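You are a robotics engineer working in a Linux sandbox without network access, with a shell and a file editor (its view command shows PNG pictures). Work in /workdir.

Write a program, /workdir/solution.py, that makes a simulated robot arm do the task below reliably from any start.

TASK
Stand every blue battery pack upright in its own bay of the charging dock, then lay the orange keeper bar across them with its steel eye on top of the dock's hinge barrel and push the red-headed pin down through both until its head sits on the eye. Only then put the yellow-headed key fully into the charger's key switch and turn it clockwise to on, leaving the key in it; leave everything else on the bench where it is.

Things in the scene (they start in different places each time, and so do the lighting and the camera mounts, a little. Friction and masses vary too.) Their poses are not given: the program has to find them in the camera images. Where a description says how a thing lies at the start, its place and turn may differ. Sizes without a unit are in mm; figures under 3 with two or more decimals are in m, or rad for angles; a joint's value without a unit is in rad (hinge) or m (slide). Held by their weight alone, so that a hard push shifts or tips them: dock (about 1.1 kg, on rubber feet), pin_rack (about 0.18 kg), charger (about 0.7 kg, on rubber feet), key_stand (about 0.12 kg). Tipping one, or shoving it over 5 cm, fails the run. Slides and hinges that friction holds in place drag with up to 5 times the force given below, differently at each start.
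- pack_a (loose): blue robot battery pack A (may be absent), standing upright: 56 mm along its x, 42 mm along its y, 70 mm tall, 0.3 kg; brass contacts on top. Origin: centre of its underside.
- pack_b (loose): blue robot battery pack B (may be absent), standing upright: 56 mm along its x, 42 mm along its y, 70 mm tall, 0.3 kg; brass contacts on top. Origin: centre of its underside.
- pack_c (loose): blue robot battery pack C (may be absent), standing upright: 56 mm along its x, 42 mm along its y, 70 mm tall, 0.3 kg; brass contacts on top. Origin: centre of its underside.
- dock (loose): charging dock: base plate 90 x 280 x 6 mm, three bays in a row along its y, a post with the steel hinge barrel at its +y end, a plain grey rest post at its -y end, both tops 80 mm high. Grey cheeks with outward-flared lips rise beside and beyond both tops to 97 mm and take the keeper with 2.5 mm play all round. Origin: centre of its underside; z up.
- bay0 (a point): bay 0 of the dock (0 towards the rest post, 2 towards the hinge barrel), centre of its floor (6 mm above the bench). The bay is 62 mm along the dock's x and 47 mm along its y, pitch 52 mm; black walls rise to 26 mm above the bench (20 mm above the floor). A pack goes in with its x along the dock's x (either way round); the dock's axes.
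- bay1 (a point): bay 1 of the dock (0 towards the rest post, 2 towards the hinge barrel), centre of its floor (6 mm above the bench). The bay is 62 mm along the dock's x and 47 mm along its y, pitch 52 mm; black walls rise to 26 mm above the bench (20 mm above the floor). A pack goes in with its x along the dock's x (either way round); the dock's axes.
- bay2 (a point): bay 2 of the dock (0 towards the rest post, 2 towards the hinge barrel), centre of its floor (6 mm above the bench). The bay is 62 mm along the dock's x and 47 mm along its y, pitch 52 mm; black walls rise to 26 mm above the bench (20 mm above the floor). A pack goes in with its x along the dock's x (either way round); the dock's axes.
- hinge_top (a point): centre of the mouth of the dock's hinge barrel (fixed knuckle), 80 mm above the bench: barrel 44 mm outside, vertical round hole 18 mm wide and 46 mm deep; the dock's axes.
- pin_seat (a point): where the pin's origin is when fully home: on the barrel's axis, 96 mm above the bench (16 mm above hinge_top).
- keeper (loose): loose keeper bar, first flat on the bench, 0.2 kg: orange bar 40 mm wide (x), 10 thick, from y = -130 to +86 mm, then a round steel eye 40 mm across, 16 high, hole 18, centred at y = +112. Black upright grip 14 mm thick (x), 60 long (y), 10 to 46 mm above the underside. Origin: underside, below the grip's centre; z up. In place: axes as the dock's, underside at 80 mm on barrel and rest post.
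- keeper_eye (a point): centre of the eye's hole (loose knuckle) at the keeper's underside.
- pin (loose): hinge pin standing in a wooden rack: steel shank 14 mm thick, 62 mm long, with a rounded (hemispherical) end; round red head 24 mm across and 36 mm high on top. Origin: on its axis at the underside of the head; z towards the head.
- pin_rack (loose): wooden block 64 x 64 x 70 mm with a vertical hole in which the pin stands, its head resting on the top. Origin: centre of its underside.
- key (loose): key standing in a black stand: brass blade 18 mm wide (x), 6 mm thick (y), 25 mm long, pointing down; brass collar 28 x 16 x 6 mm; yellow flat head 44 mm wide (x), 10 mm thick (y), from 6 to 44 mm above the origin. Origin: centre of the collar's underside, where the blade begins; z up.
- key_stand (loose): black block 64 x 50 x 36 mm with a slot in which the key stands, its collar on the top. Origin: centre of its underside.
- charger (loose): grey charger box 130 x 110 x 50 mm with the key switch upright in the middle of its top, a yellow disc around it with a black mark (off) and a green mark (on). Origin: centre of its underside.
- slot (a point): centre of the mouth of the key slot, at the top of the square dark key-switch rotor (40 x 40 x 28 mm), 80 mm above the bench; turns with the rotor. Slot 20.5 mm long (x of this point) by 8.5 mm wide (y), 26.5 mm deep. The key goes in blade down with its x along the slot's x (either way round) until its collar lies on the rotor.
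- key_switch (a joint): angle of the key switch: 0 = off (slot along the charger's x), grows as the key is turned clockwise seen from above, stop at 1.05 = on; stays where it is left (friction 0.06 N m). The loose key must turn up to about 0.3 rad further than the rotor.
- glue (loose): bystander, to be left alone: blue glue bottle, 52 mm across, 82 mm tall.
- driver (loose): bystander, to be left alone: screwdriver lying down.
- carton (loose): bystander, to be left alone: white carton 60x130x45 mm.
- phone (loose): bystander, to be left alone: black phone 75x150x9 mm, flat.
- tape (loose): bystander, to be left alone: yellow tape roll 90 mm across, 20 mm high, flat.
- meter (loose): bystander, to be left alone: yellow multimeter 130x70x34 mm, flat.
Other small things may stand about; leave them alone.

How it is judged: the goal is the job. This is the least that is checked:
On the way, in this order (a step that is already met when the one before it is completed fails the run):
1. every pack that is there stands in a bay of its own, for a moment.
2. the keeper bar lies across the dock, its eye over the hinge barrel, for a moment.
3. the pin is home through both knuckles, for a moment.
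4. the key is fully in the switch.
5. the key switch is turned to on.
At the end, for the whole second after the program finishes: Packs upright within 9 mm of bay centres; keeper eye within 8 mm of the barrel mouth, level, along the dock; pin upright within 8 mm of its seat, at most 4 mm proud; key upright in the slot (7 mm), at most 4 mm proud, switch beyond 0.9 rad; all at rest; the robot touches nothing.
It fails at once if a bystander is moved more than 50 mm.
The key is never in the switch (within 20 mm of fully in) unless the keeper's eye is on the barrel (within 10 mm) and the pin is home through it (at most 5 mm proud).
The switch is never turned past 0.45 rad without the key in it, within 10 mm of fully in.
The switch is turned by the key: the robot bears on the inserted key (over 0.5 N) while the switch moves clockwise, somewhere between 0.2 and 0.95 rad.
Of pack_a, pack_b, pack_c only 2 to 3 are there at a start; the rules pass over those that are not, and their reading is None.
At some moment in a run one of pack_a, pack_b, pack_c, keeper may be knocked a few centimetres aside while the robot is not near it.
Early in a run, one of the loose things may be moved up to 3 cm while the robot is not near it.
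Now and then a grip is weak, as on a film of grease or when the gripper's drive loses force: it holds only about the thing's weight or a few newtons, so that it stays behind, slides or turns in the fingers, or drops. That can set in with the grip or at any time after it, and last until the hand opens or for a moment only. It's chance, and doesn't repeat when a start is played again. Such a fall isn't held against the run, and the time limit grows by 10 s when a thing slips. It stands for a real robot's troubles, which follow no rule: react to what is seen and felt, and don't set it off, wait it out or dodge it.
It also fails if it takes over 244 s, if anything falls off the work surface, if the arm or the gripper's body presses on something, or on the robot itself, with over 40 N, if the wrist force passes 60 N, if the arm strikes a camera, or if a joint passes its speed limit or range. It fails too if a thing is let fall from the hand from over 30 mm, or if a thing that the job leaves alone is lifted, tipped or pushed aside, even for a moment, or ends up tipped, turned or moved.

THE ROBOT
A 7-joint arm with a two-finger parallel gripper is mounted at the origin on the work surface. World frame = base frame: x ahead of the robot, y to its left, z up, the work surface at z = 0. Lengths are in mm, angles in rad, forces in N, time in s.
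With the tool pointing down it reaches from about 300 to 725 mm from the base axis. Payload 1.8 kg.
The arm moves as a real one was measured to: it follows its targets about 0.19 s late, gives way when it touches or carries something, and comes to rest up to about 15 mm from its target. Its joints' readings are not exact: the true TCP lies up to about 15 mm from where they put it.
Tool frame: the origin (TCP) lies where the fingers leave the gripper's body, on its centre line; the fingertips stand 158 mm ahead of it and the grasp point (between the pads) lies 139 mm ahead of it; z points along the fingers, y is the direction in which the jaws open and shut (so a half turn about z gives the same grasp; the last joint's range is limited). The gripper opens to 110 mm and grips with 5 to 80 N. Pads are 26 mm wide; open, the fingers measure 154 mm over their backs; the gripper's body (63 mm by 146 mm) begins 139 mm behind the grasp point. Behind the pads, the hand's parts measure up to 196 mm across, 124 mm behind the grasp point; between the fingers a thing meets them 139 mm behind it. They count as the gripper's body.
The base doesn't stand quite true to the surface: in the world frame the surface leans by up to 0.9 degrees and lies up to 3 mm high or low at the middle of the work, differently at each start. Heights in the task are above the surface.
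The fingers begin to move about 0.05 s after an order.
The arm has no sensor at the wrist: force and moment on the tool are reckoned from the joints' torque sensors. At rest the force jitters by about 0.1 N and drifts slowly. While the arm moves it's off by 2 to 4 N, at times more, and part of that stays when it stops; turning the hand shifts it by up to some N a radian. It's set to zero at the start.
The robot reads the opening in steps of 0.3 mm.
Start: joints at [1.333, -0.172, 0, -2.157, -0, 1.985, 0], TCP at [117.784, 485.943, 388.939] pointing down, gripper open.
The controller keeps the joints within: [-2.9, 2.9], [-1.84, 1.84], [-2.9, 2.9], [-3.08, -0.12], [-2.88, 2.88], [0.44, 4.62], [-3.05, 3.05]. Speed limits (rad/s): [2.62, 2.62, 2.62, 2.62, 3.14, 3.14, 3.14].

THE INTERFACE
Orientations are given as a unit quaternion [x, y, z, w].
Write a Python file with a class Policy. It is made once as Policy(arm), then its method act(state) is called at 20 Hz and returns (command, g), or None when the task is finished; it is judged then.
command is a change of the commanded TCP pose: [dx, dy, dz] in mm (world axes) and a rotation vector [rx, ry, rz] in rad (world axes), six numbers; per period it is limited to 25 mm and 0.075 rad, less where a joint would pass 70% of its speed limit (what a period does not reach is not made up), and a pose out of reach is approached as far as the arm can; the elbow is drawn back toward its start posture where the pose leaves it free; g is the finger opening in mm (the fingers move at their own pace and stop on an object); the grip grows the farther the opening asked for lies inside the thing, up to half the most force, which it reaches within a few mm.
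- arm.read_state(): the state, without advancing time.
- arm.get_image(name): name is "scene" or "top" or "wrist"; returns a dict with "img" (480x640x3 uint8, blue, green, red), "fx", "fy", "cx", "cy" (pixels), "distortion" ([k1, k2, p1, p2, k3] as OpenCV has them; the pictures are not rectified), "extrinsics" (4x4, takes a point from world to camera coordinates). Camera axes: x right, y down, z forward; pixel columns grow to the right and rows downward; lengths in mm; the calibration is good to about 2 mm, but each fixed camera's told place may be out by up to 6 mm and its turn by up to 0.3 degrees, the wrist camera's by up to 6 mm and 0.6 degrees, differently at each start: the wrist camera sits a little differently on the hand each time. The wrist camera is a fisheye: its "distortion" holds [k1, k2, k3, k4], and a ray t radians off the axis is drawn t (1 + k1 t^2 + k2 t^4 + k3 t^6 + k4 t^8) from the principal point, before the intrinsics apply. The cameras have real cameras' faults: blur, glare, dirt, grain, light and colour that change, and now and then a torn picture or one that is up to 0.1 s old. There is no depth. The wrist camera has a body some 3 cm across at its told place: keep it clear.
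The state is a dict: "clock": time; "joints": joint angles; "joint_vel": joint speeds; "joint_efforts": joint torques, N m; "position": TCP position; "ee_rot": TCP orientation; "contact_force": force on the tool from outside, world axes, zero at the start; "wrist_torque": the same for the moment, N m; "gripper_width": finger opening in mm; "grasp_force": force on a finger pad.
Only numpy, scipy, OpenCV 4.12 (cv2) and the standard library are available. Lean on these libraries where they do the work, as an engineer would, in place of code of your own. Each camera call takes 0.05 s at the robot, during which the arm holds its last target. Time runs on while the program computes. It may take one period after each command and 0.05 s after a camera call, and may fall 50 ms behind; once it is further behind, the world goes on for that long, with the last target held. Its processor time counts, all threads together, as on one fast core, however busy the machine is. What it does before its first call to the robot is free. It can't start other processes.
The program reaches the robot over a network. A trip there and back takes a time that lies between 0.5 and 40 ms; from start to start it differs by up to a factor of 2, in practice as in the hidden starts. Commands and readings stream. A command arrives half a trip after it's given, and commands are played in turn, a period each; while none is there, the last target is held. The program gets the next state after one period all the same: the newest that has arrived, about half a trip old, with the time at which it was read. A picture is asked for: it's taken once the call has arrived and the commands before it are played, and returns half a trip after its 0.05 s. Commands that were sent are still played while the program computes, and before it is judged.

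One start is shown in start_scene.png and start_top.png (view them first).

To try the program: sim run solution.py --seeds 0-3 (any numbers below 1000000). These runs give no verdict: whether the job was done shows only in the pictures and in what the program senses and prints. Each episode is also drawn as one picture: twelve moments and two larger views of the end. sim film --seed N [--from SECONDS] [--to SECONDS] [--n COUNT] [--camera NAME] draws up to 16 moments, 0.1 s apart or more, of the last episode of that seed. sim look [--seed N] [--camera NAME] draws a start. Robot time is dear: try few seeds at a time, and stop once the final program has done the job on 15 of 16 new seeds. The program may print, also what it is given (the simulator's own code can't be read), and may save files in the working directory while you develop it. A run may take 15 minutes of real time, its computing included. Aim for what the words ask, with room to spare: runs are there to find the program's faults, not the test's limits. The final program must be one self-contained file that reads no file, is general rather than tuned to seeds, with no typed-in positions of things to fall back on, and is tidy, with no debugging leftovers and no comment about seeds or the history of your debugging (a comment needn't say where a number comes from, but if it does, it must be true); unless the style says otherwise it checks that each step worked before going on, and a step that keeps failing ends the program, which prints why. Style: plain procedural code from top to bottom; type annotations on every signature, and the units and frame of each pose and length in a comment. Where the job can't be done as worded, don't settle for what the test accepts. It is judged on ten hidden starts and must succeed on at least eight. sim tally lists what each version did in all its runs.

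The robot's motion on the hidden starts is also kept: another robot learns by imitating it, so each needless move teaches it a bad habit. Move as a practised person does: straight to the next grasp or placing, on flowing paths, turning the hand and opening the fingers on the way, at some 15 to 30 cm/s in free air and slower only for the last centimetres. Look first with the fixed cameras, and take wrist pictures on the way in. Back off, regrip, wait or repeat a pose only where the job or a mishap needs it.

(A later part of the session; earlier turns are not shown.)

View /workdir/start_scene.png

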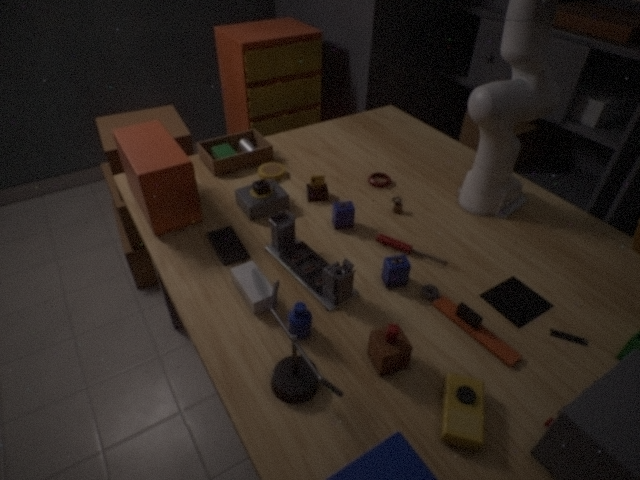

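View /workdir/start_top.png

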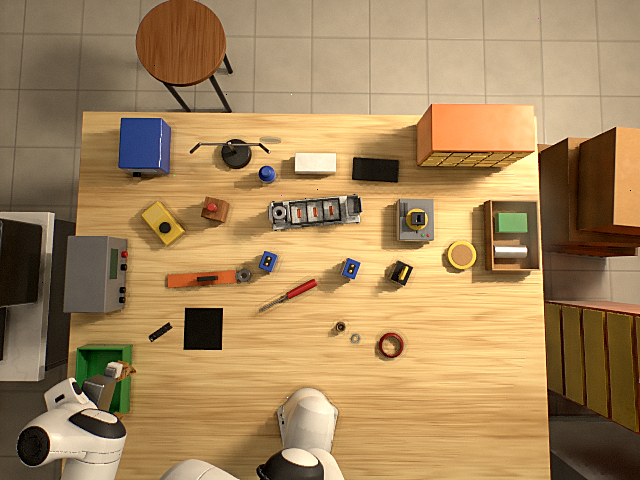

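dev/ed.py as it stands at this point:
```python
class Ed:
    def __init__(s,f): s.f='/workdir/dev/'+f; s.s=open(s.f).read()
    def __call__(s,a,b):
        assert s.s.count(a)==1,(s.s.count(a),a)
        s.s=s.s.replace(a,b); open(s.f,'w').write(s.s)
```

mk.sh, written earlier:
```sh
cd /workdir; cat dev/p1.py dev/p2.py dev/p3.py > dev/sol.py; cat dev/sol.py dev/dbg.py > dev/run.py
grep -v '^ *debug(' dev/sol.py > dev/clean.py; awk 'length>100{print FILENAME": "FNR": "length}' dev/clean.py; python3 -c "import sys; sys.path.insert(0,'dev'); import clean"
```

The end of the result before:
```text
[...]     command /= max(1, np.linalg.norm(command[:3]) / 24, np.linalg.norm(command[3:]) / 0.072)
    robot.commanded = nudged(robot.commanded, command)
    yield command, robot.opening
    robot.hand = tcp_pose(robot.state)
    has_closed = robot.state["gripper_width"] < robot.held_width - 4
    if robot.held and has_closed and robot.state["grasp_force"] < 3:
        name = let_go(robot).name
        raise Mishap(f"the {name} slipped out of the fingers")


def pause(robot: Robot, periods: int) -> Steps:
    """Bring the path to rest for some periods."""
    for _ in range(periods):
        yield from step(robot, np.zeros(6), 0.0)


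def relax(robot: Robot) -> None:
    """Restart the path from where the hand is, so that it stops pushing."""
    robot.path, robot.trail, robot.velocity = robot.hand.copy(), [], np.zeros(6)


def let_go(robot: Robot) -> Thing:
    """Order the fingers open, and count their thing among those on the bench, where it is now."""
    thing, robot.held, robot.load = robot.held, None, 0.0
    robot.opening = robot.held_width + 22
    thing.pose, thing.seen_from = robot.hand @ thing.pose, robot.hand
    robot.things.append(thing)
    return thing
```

```bash
cd /workdir && python3 - <<'E'
import sys; sys.path.insert(0,'dev'); from ed import Ed
r=Ed('p3.py')
r('''    least = 0.12 if thing.shape in SMALL else 0.25
    if share < (0.4 if is_new and thing.shape is not DOCK else least):
        return False
''','''    if is_new:
        least = 0.25 if thing.shape is DOCK else 0.4
    else:  # once the dock is loaded, few of its edges stand out
        is_faint = thing.shape in SMALL or thing.shape is DOCK and robot.held.shape is not PACK
        least = 0.12 if is_faint else 0.25
    if share < least:
        return False
''')
r('''    felt = yield from press_home(robot, goal(), part.funnel[0][1] - 3, rest)
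    debug('placed', robot.held, felt, height_over(robot, goal()))
    return felt
''','''    return (yield from press_home(robot, goal(), part.funnel[0][1] - 3, rest))
''')
r('''            felt = felt and not is_leaning''','''            debug('placed', robot.held, felt, height_over(robot, upright(target.pose @ seat) @ np.linalg.inv(robot.held.pose)))
            felt = felt and not is_leaning''')
E
sh dev/mk.sh; cp dev/clean.py solution.py; grep -c debug solution.py; awk 'length>100' solution.py; sim run solution.py --seeds 20-23
```

```text
0
seed 20: ran (54.26 s, 0.9 s of it while the program computed)
  peaks (forces smoothed over 0.04 s; joint_speed as a share of its limit): {'wrist_N': 9.09, 'joint_speed': 0.52}
  printed:
    53.0 s: done.
seed 21: ran (52.31 s, 0.55 s of it while the program computed)
  peaks (forces smoothed over 0.04 s; joint_speed as a share of its limit): {'wrist_N': 9.56, 'joint_speed': 0.52}
  printed:
    51.0 s: done.
seed 22: ran (53.98 s, 1.02 s of it while the program computed)
  peaks (forces smoothed over 0.04 s; joint_speed as a share of its limit): {'wrist_N': 8.61, 'joint_speed': 0.54}
  printed:
    52.7 s: done.
seed 23: ran (57.48 s, 0.88 s of it while the program computed)
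  peaks (forces smoothed over 0.04 s; joint_speed as a share of its limit): {'wrist_N': 7.91, 'joint_speed': 0.47}
  printed:
    50.4 s: the key caught 18 mm short of its place.
    56.2 s: done.
seed 20 drawn, picture: /workdir/pics/film_59_20.png
seed 21 drawn, picture: /workdir/pics/film_59_21.png
seed 22 drawn, picture: /workdir/pics/film_59_22.png
seed 23 drawn, picture: /workdir/pics/film_59_23.png
4 run
```

View /workdir/pics/film_59_20.png

View /workdir/pics/film_59_21.png

View /workdir/pics/film_59_22.png

View /workdir/pics/film_59_23.png

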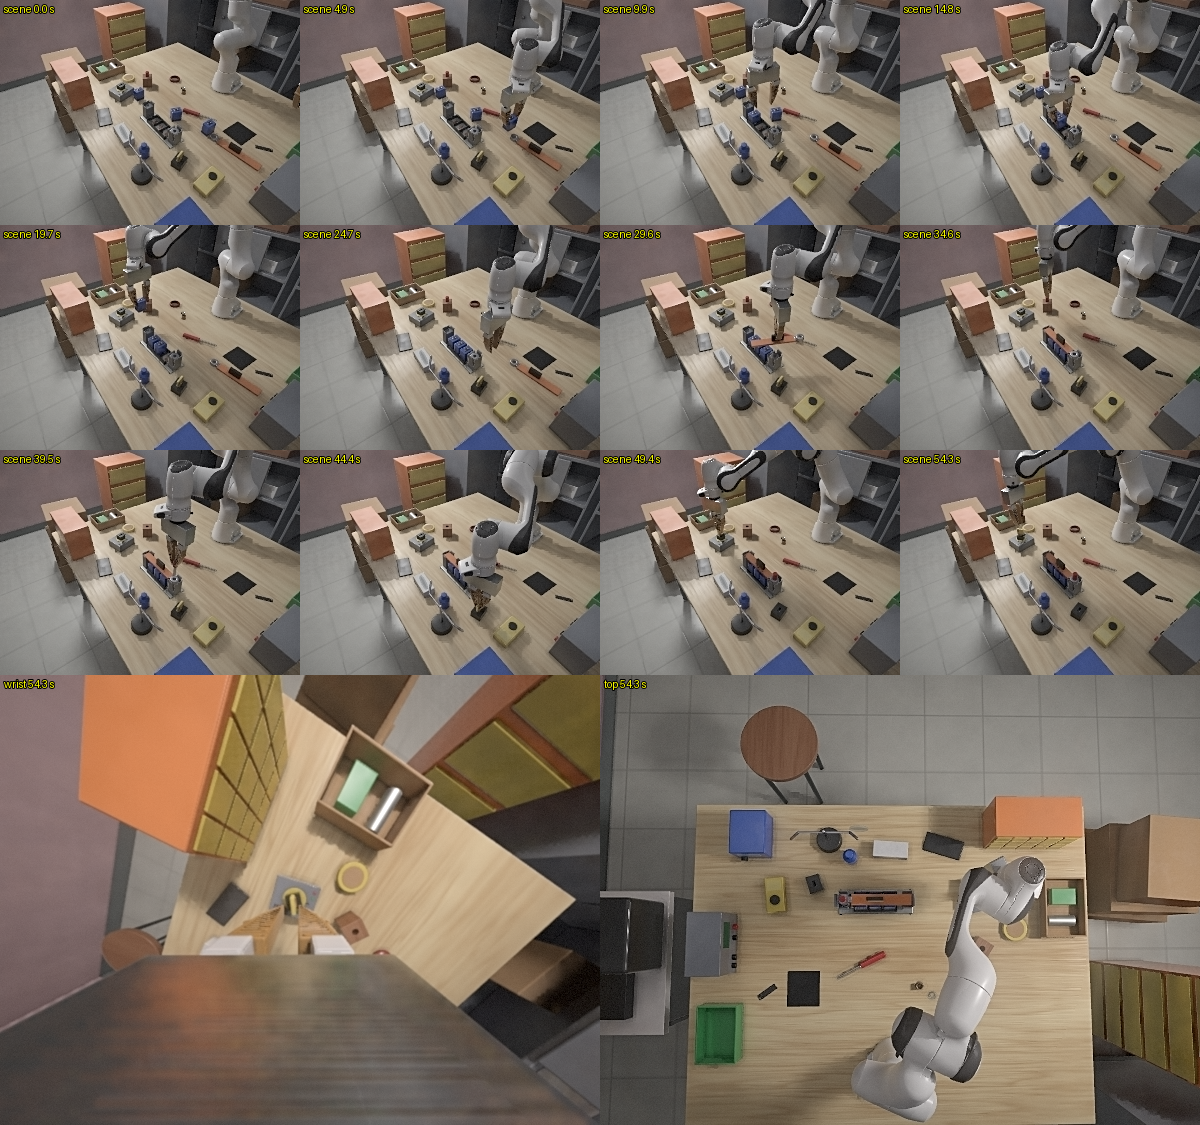

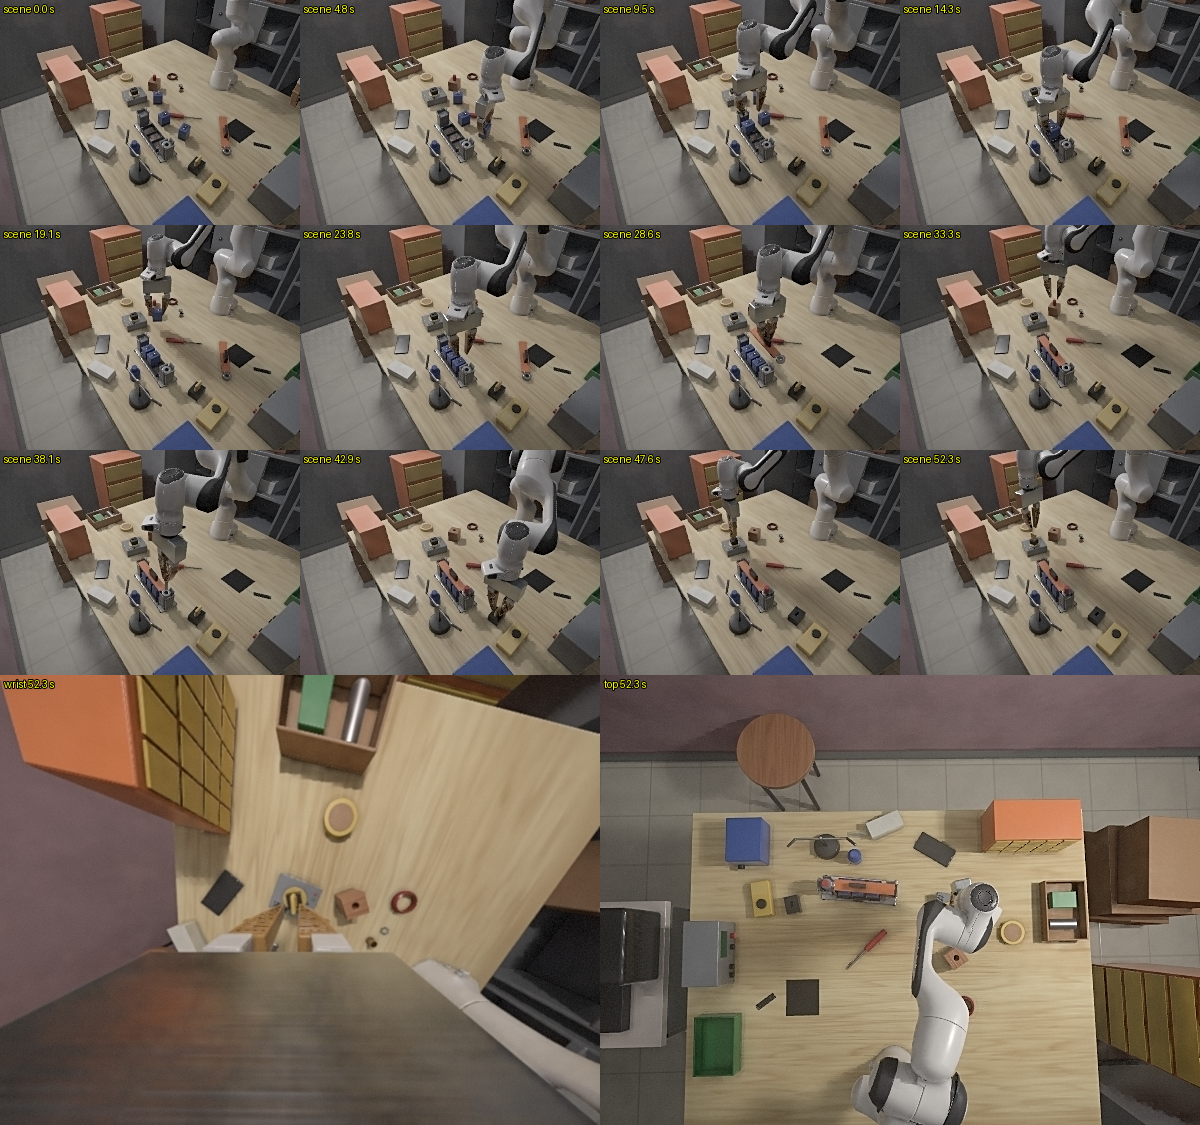

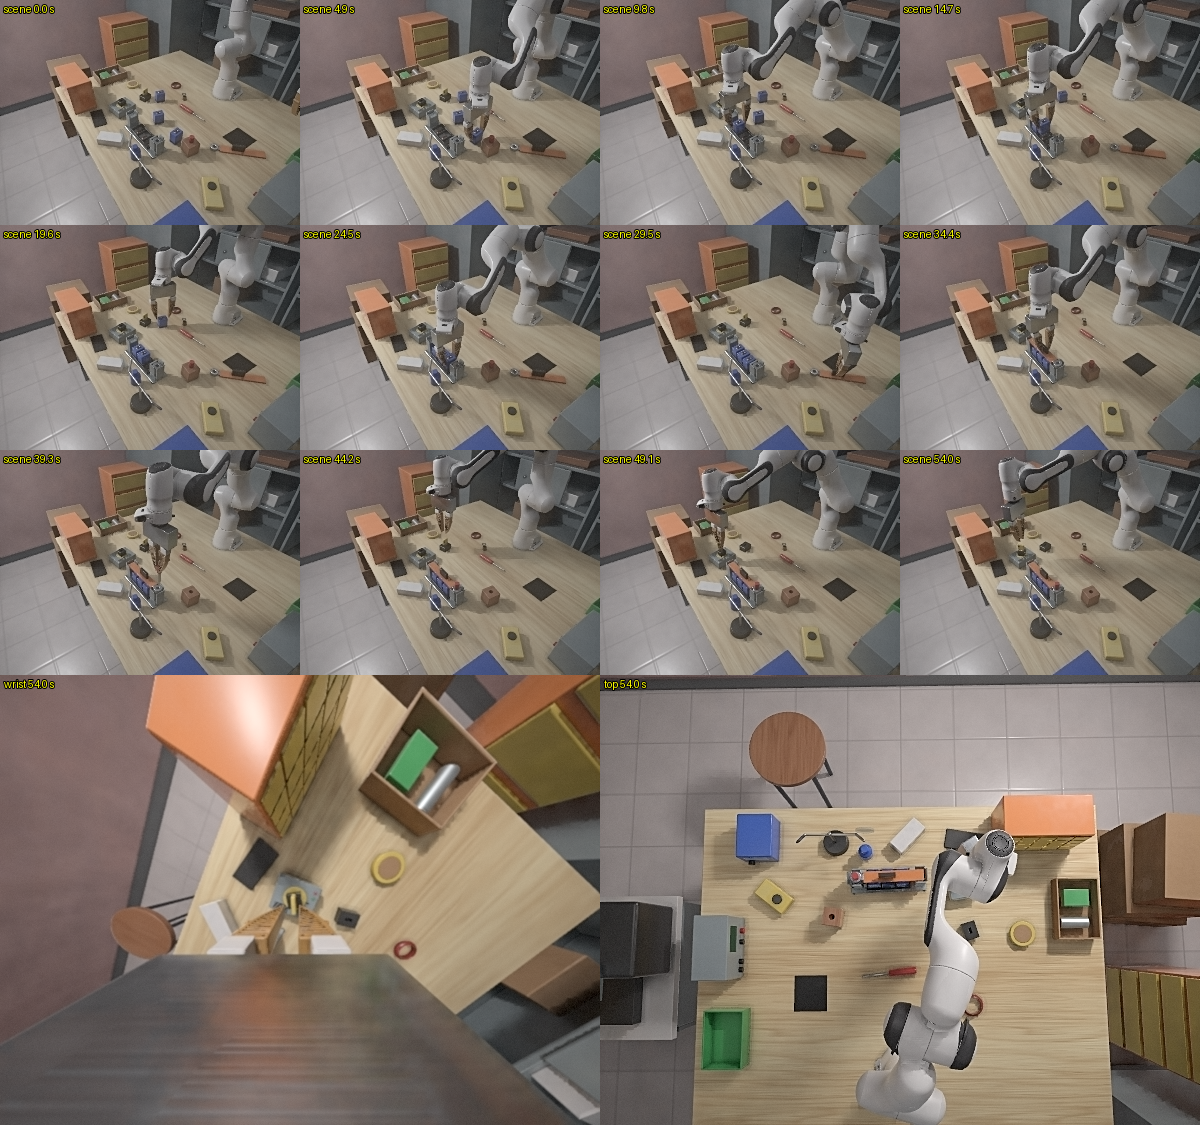

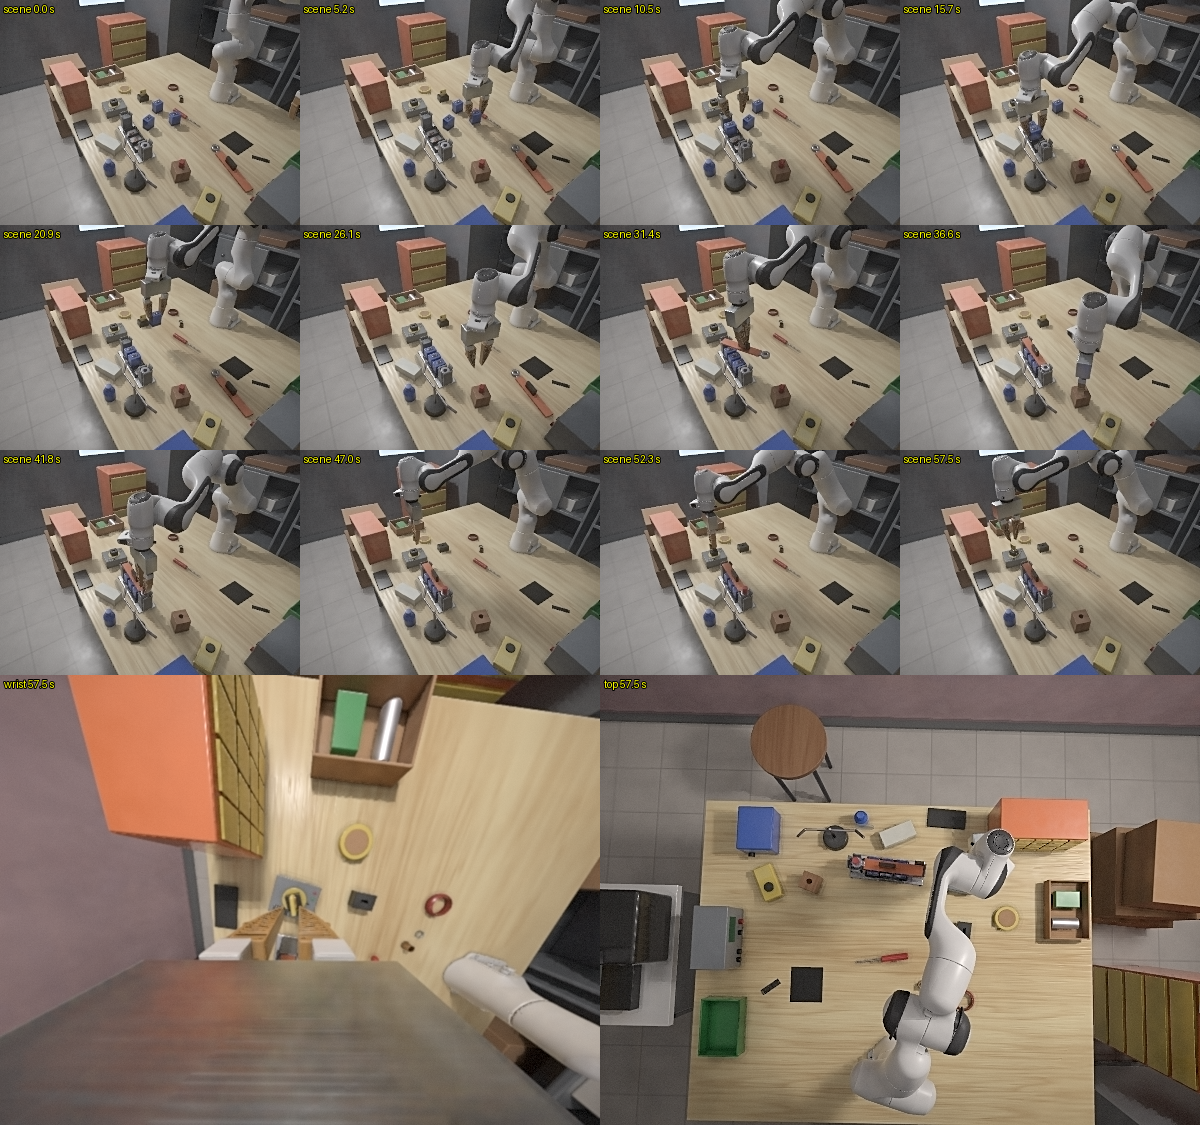

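```bash
cd /workdir && sim run solution.py --seeds 24-27
```

```text
seed 24: ran (54.39 s, 0.56 s of it while the program computed)
  peaks (forces smoothed over 0.04 s; joint_speed as a share of its limit): {'wrist_N': 9.17, 'joint_speed': 0.49}
  printed:
    34.9 s: the grip on the pin went weak.
    53.1 s: done.
seed 25: ran (52.59 s, 0.69 s of it while the program computed)
  peaks (forces smoothed over 0.04 s; joint_speed as a share of its limit): {'wrist_N': 8.15, 'joint_speed': 0.49}
  printed:
    51.3 s: done.
seed 26: ran (45.4 s, 0.68 s of it while the program computed)
  peaks (forces smoothed over 0.04 s; joint_speed as a share of its limit): {'wrist_N': 9.05, 'joint_speed': 0.47}
  printed:
    44.1 s: done.
seed 27: ran (55.93 s, 0.45 s of it while the program computed)
  peaks (forces smoothed over 0.04 s; joint_speed as a share of its limit): {'wrist_N': 9.71, 'joint_speed': 0.52}
  printed:
    54.6 s: done.
seed 24 drawn, picture: /workdir/pics/film_63_24.png
seed 25 drawn, picture: /workdir/pics/film_63_25.png
seed 26 drawn, picture: /workdir/pics/film_63_26.png
seed 27 drawn, picture: /workdir/pics/film_63_27.png
4 run
```

View /workdir/pics/film_63_24.png

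View /workdir/pics/film_63_25.png

View /workdir/pics/film_63_26.png

View /workdir/pics/film_63_27.png

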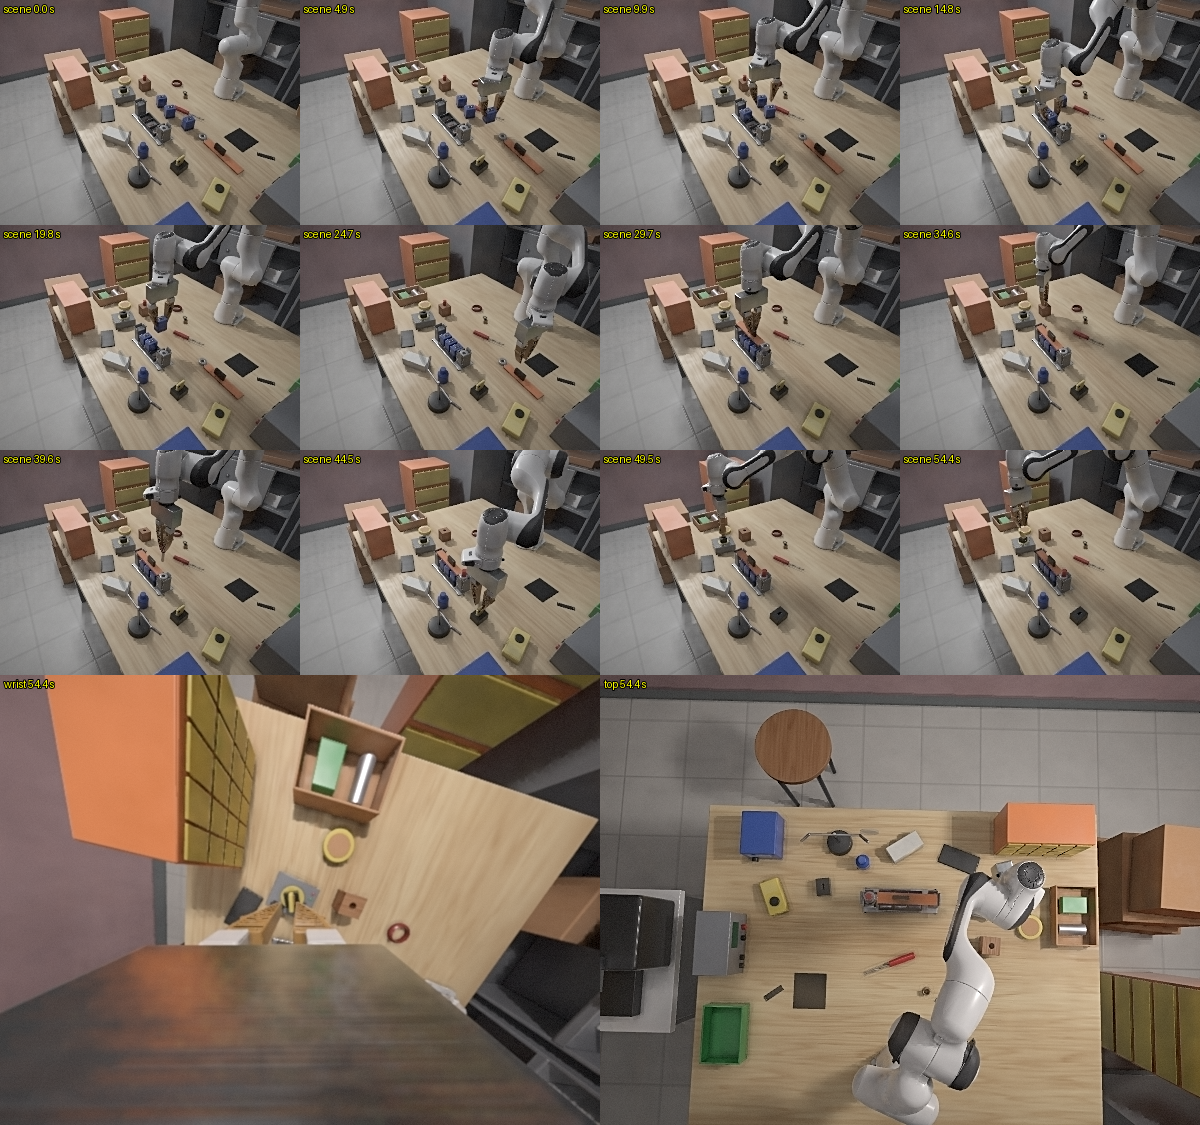

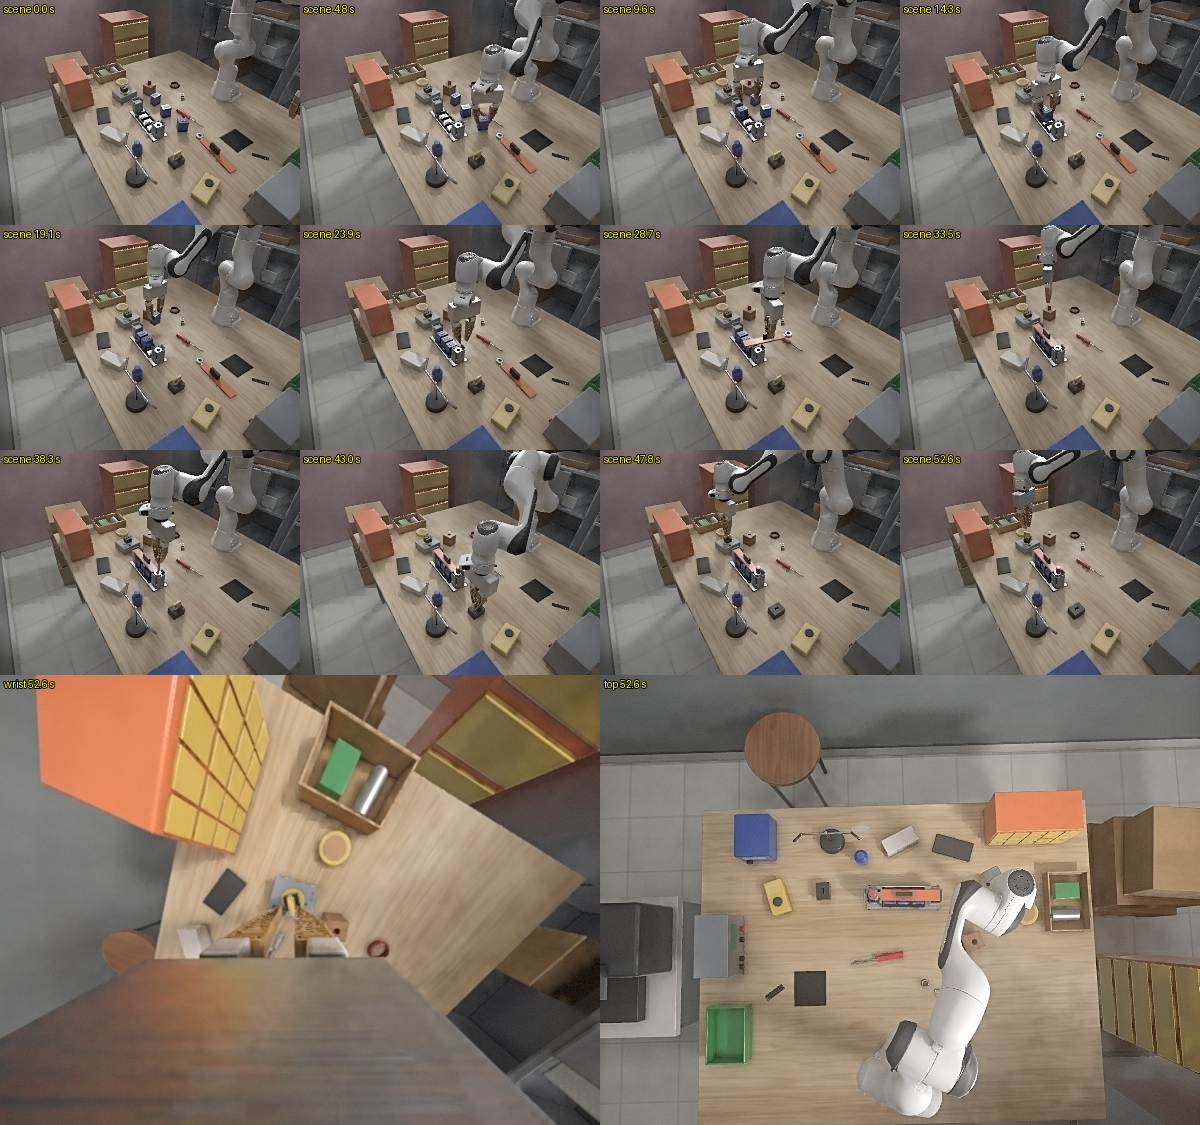

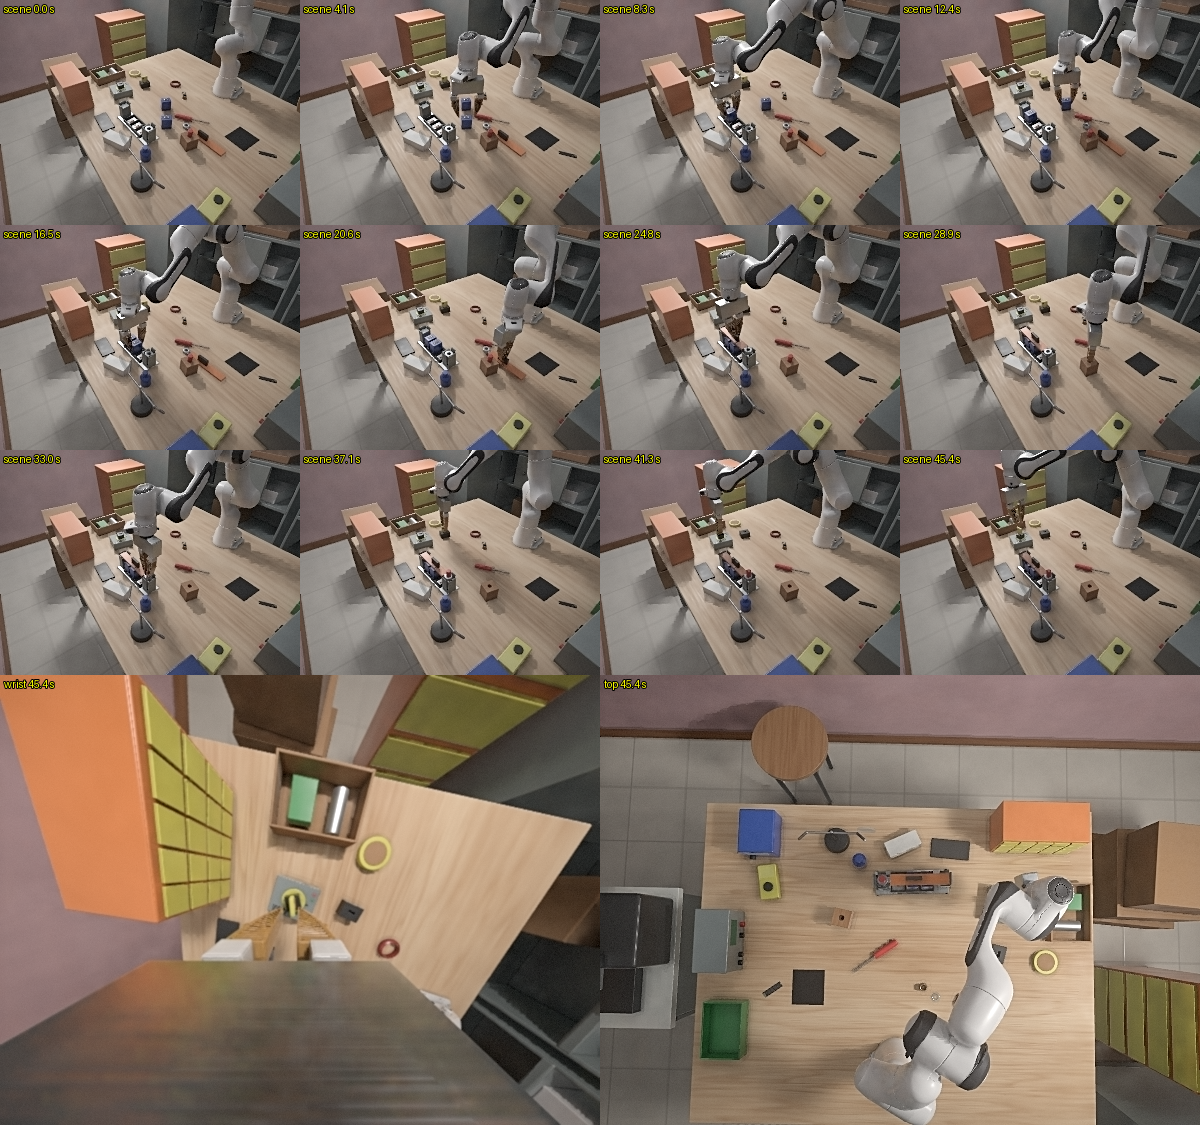

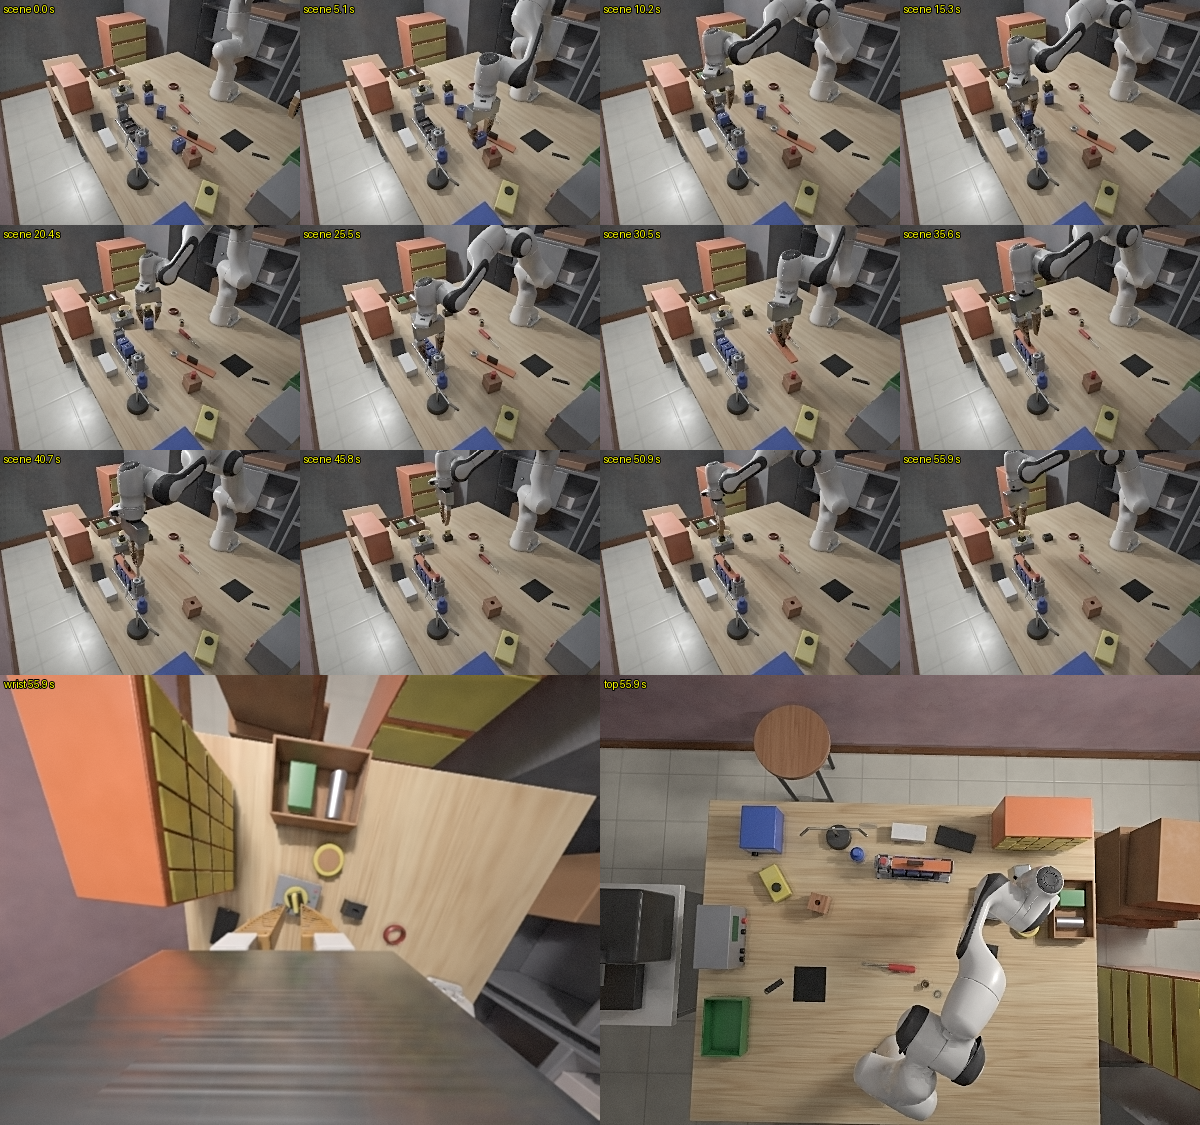

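```bash
cd /workdir && sim run solution.py --seeds 28-31
```

```text
seed 28: ran (54.06 s, 0.87 s of it while the program computed)
  peaks (forces smoothed over 0.04 s; joint_speed as a share of its limit): {'wrist_N': 9.75, 'joint_speed': 0.55}
  printed:
    52.7 s: done.
seed 29: ran (53.38 s, 0.82 s of it while the program computed)
  peaks (forces smoothed over 0.04 s; joint_speed as a share of its limit): {'wrist_N': 9.01, 'joint_speed': 0.52}
  printed:
    52.1 s: done.
seed 30: ran (55.71 s, 0.36 s of it while the program computed)
  peaks (forces smoothed over 0.04 s; joint_speed as a share of its limit): {'wrist_N': 11.7, 'joint_speed': 0.54}
  printed:
    54.4 s: done.
seed 31: ran (44.77 s, 0.98 s of it while the program computed)
  peaks (forces smoothed over 0.04 s; joint_speed as a share of its limit): {'wrist_N': 9.54, 'joint_speed': 0.51}
  printed:
    43.5 s: done.
seed 28 drawn, picture: /workdir/pics/film_67_28.png
seed 29 drawn, picture: /workdir/pics/film_67_29.png
seed 30 drawn, picture: /workdir/pics/film_67_30.png
seed 31 drawn, picture: /workdir/pics/film_67_31.png
4 run
```

View /workdir/pics/film_67_28.png

View /workdir/pics/film_67_29.png

View /workdir/pics/film_67_30.png

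View /workdir/pics/film_67_31.png

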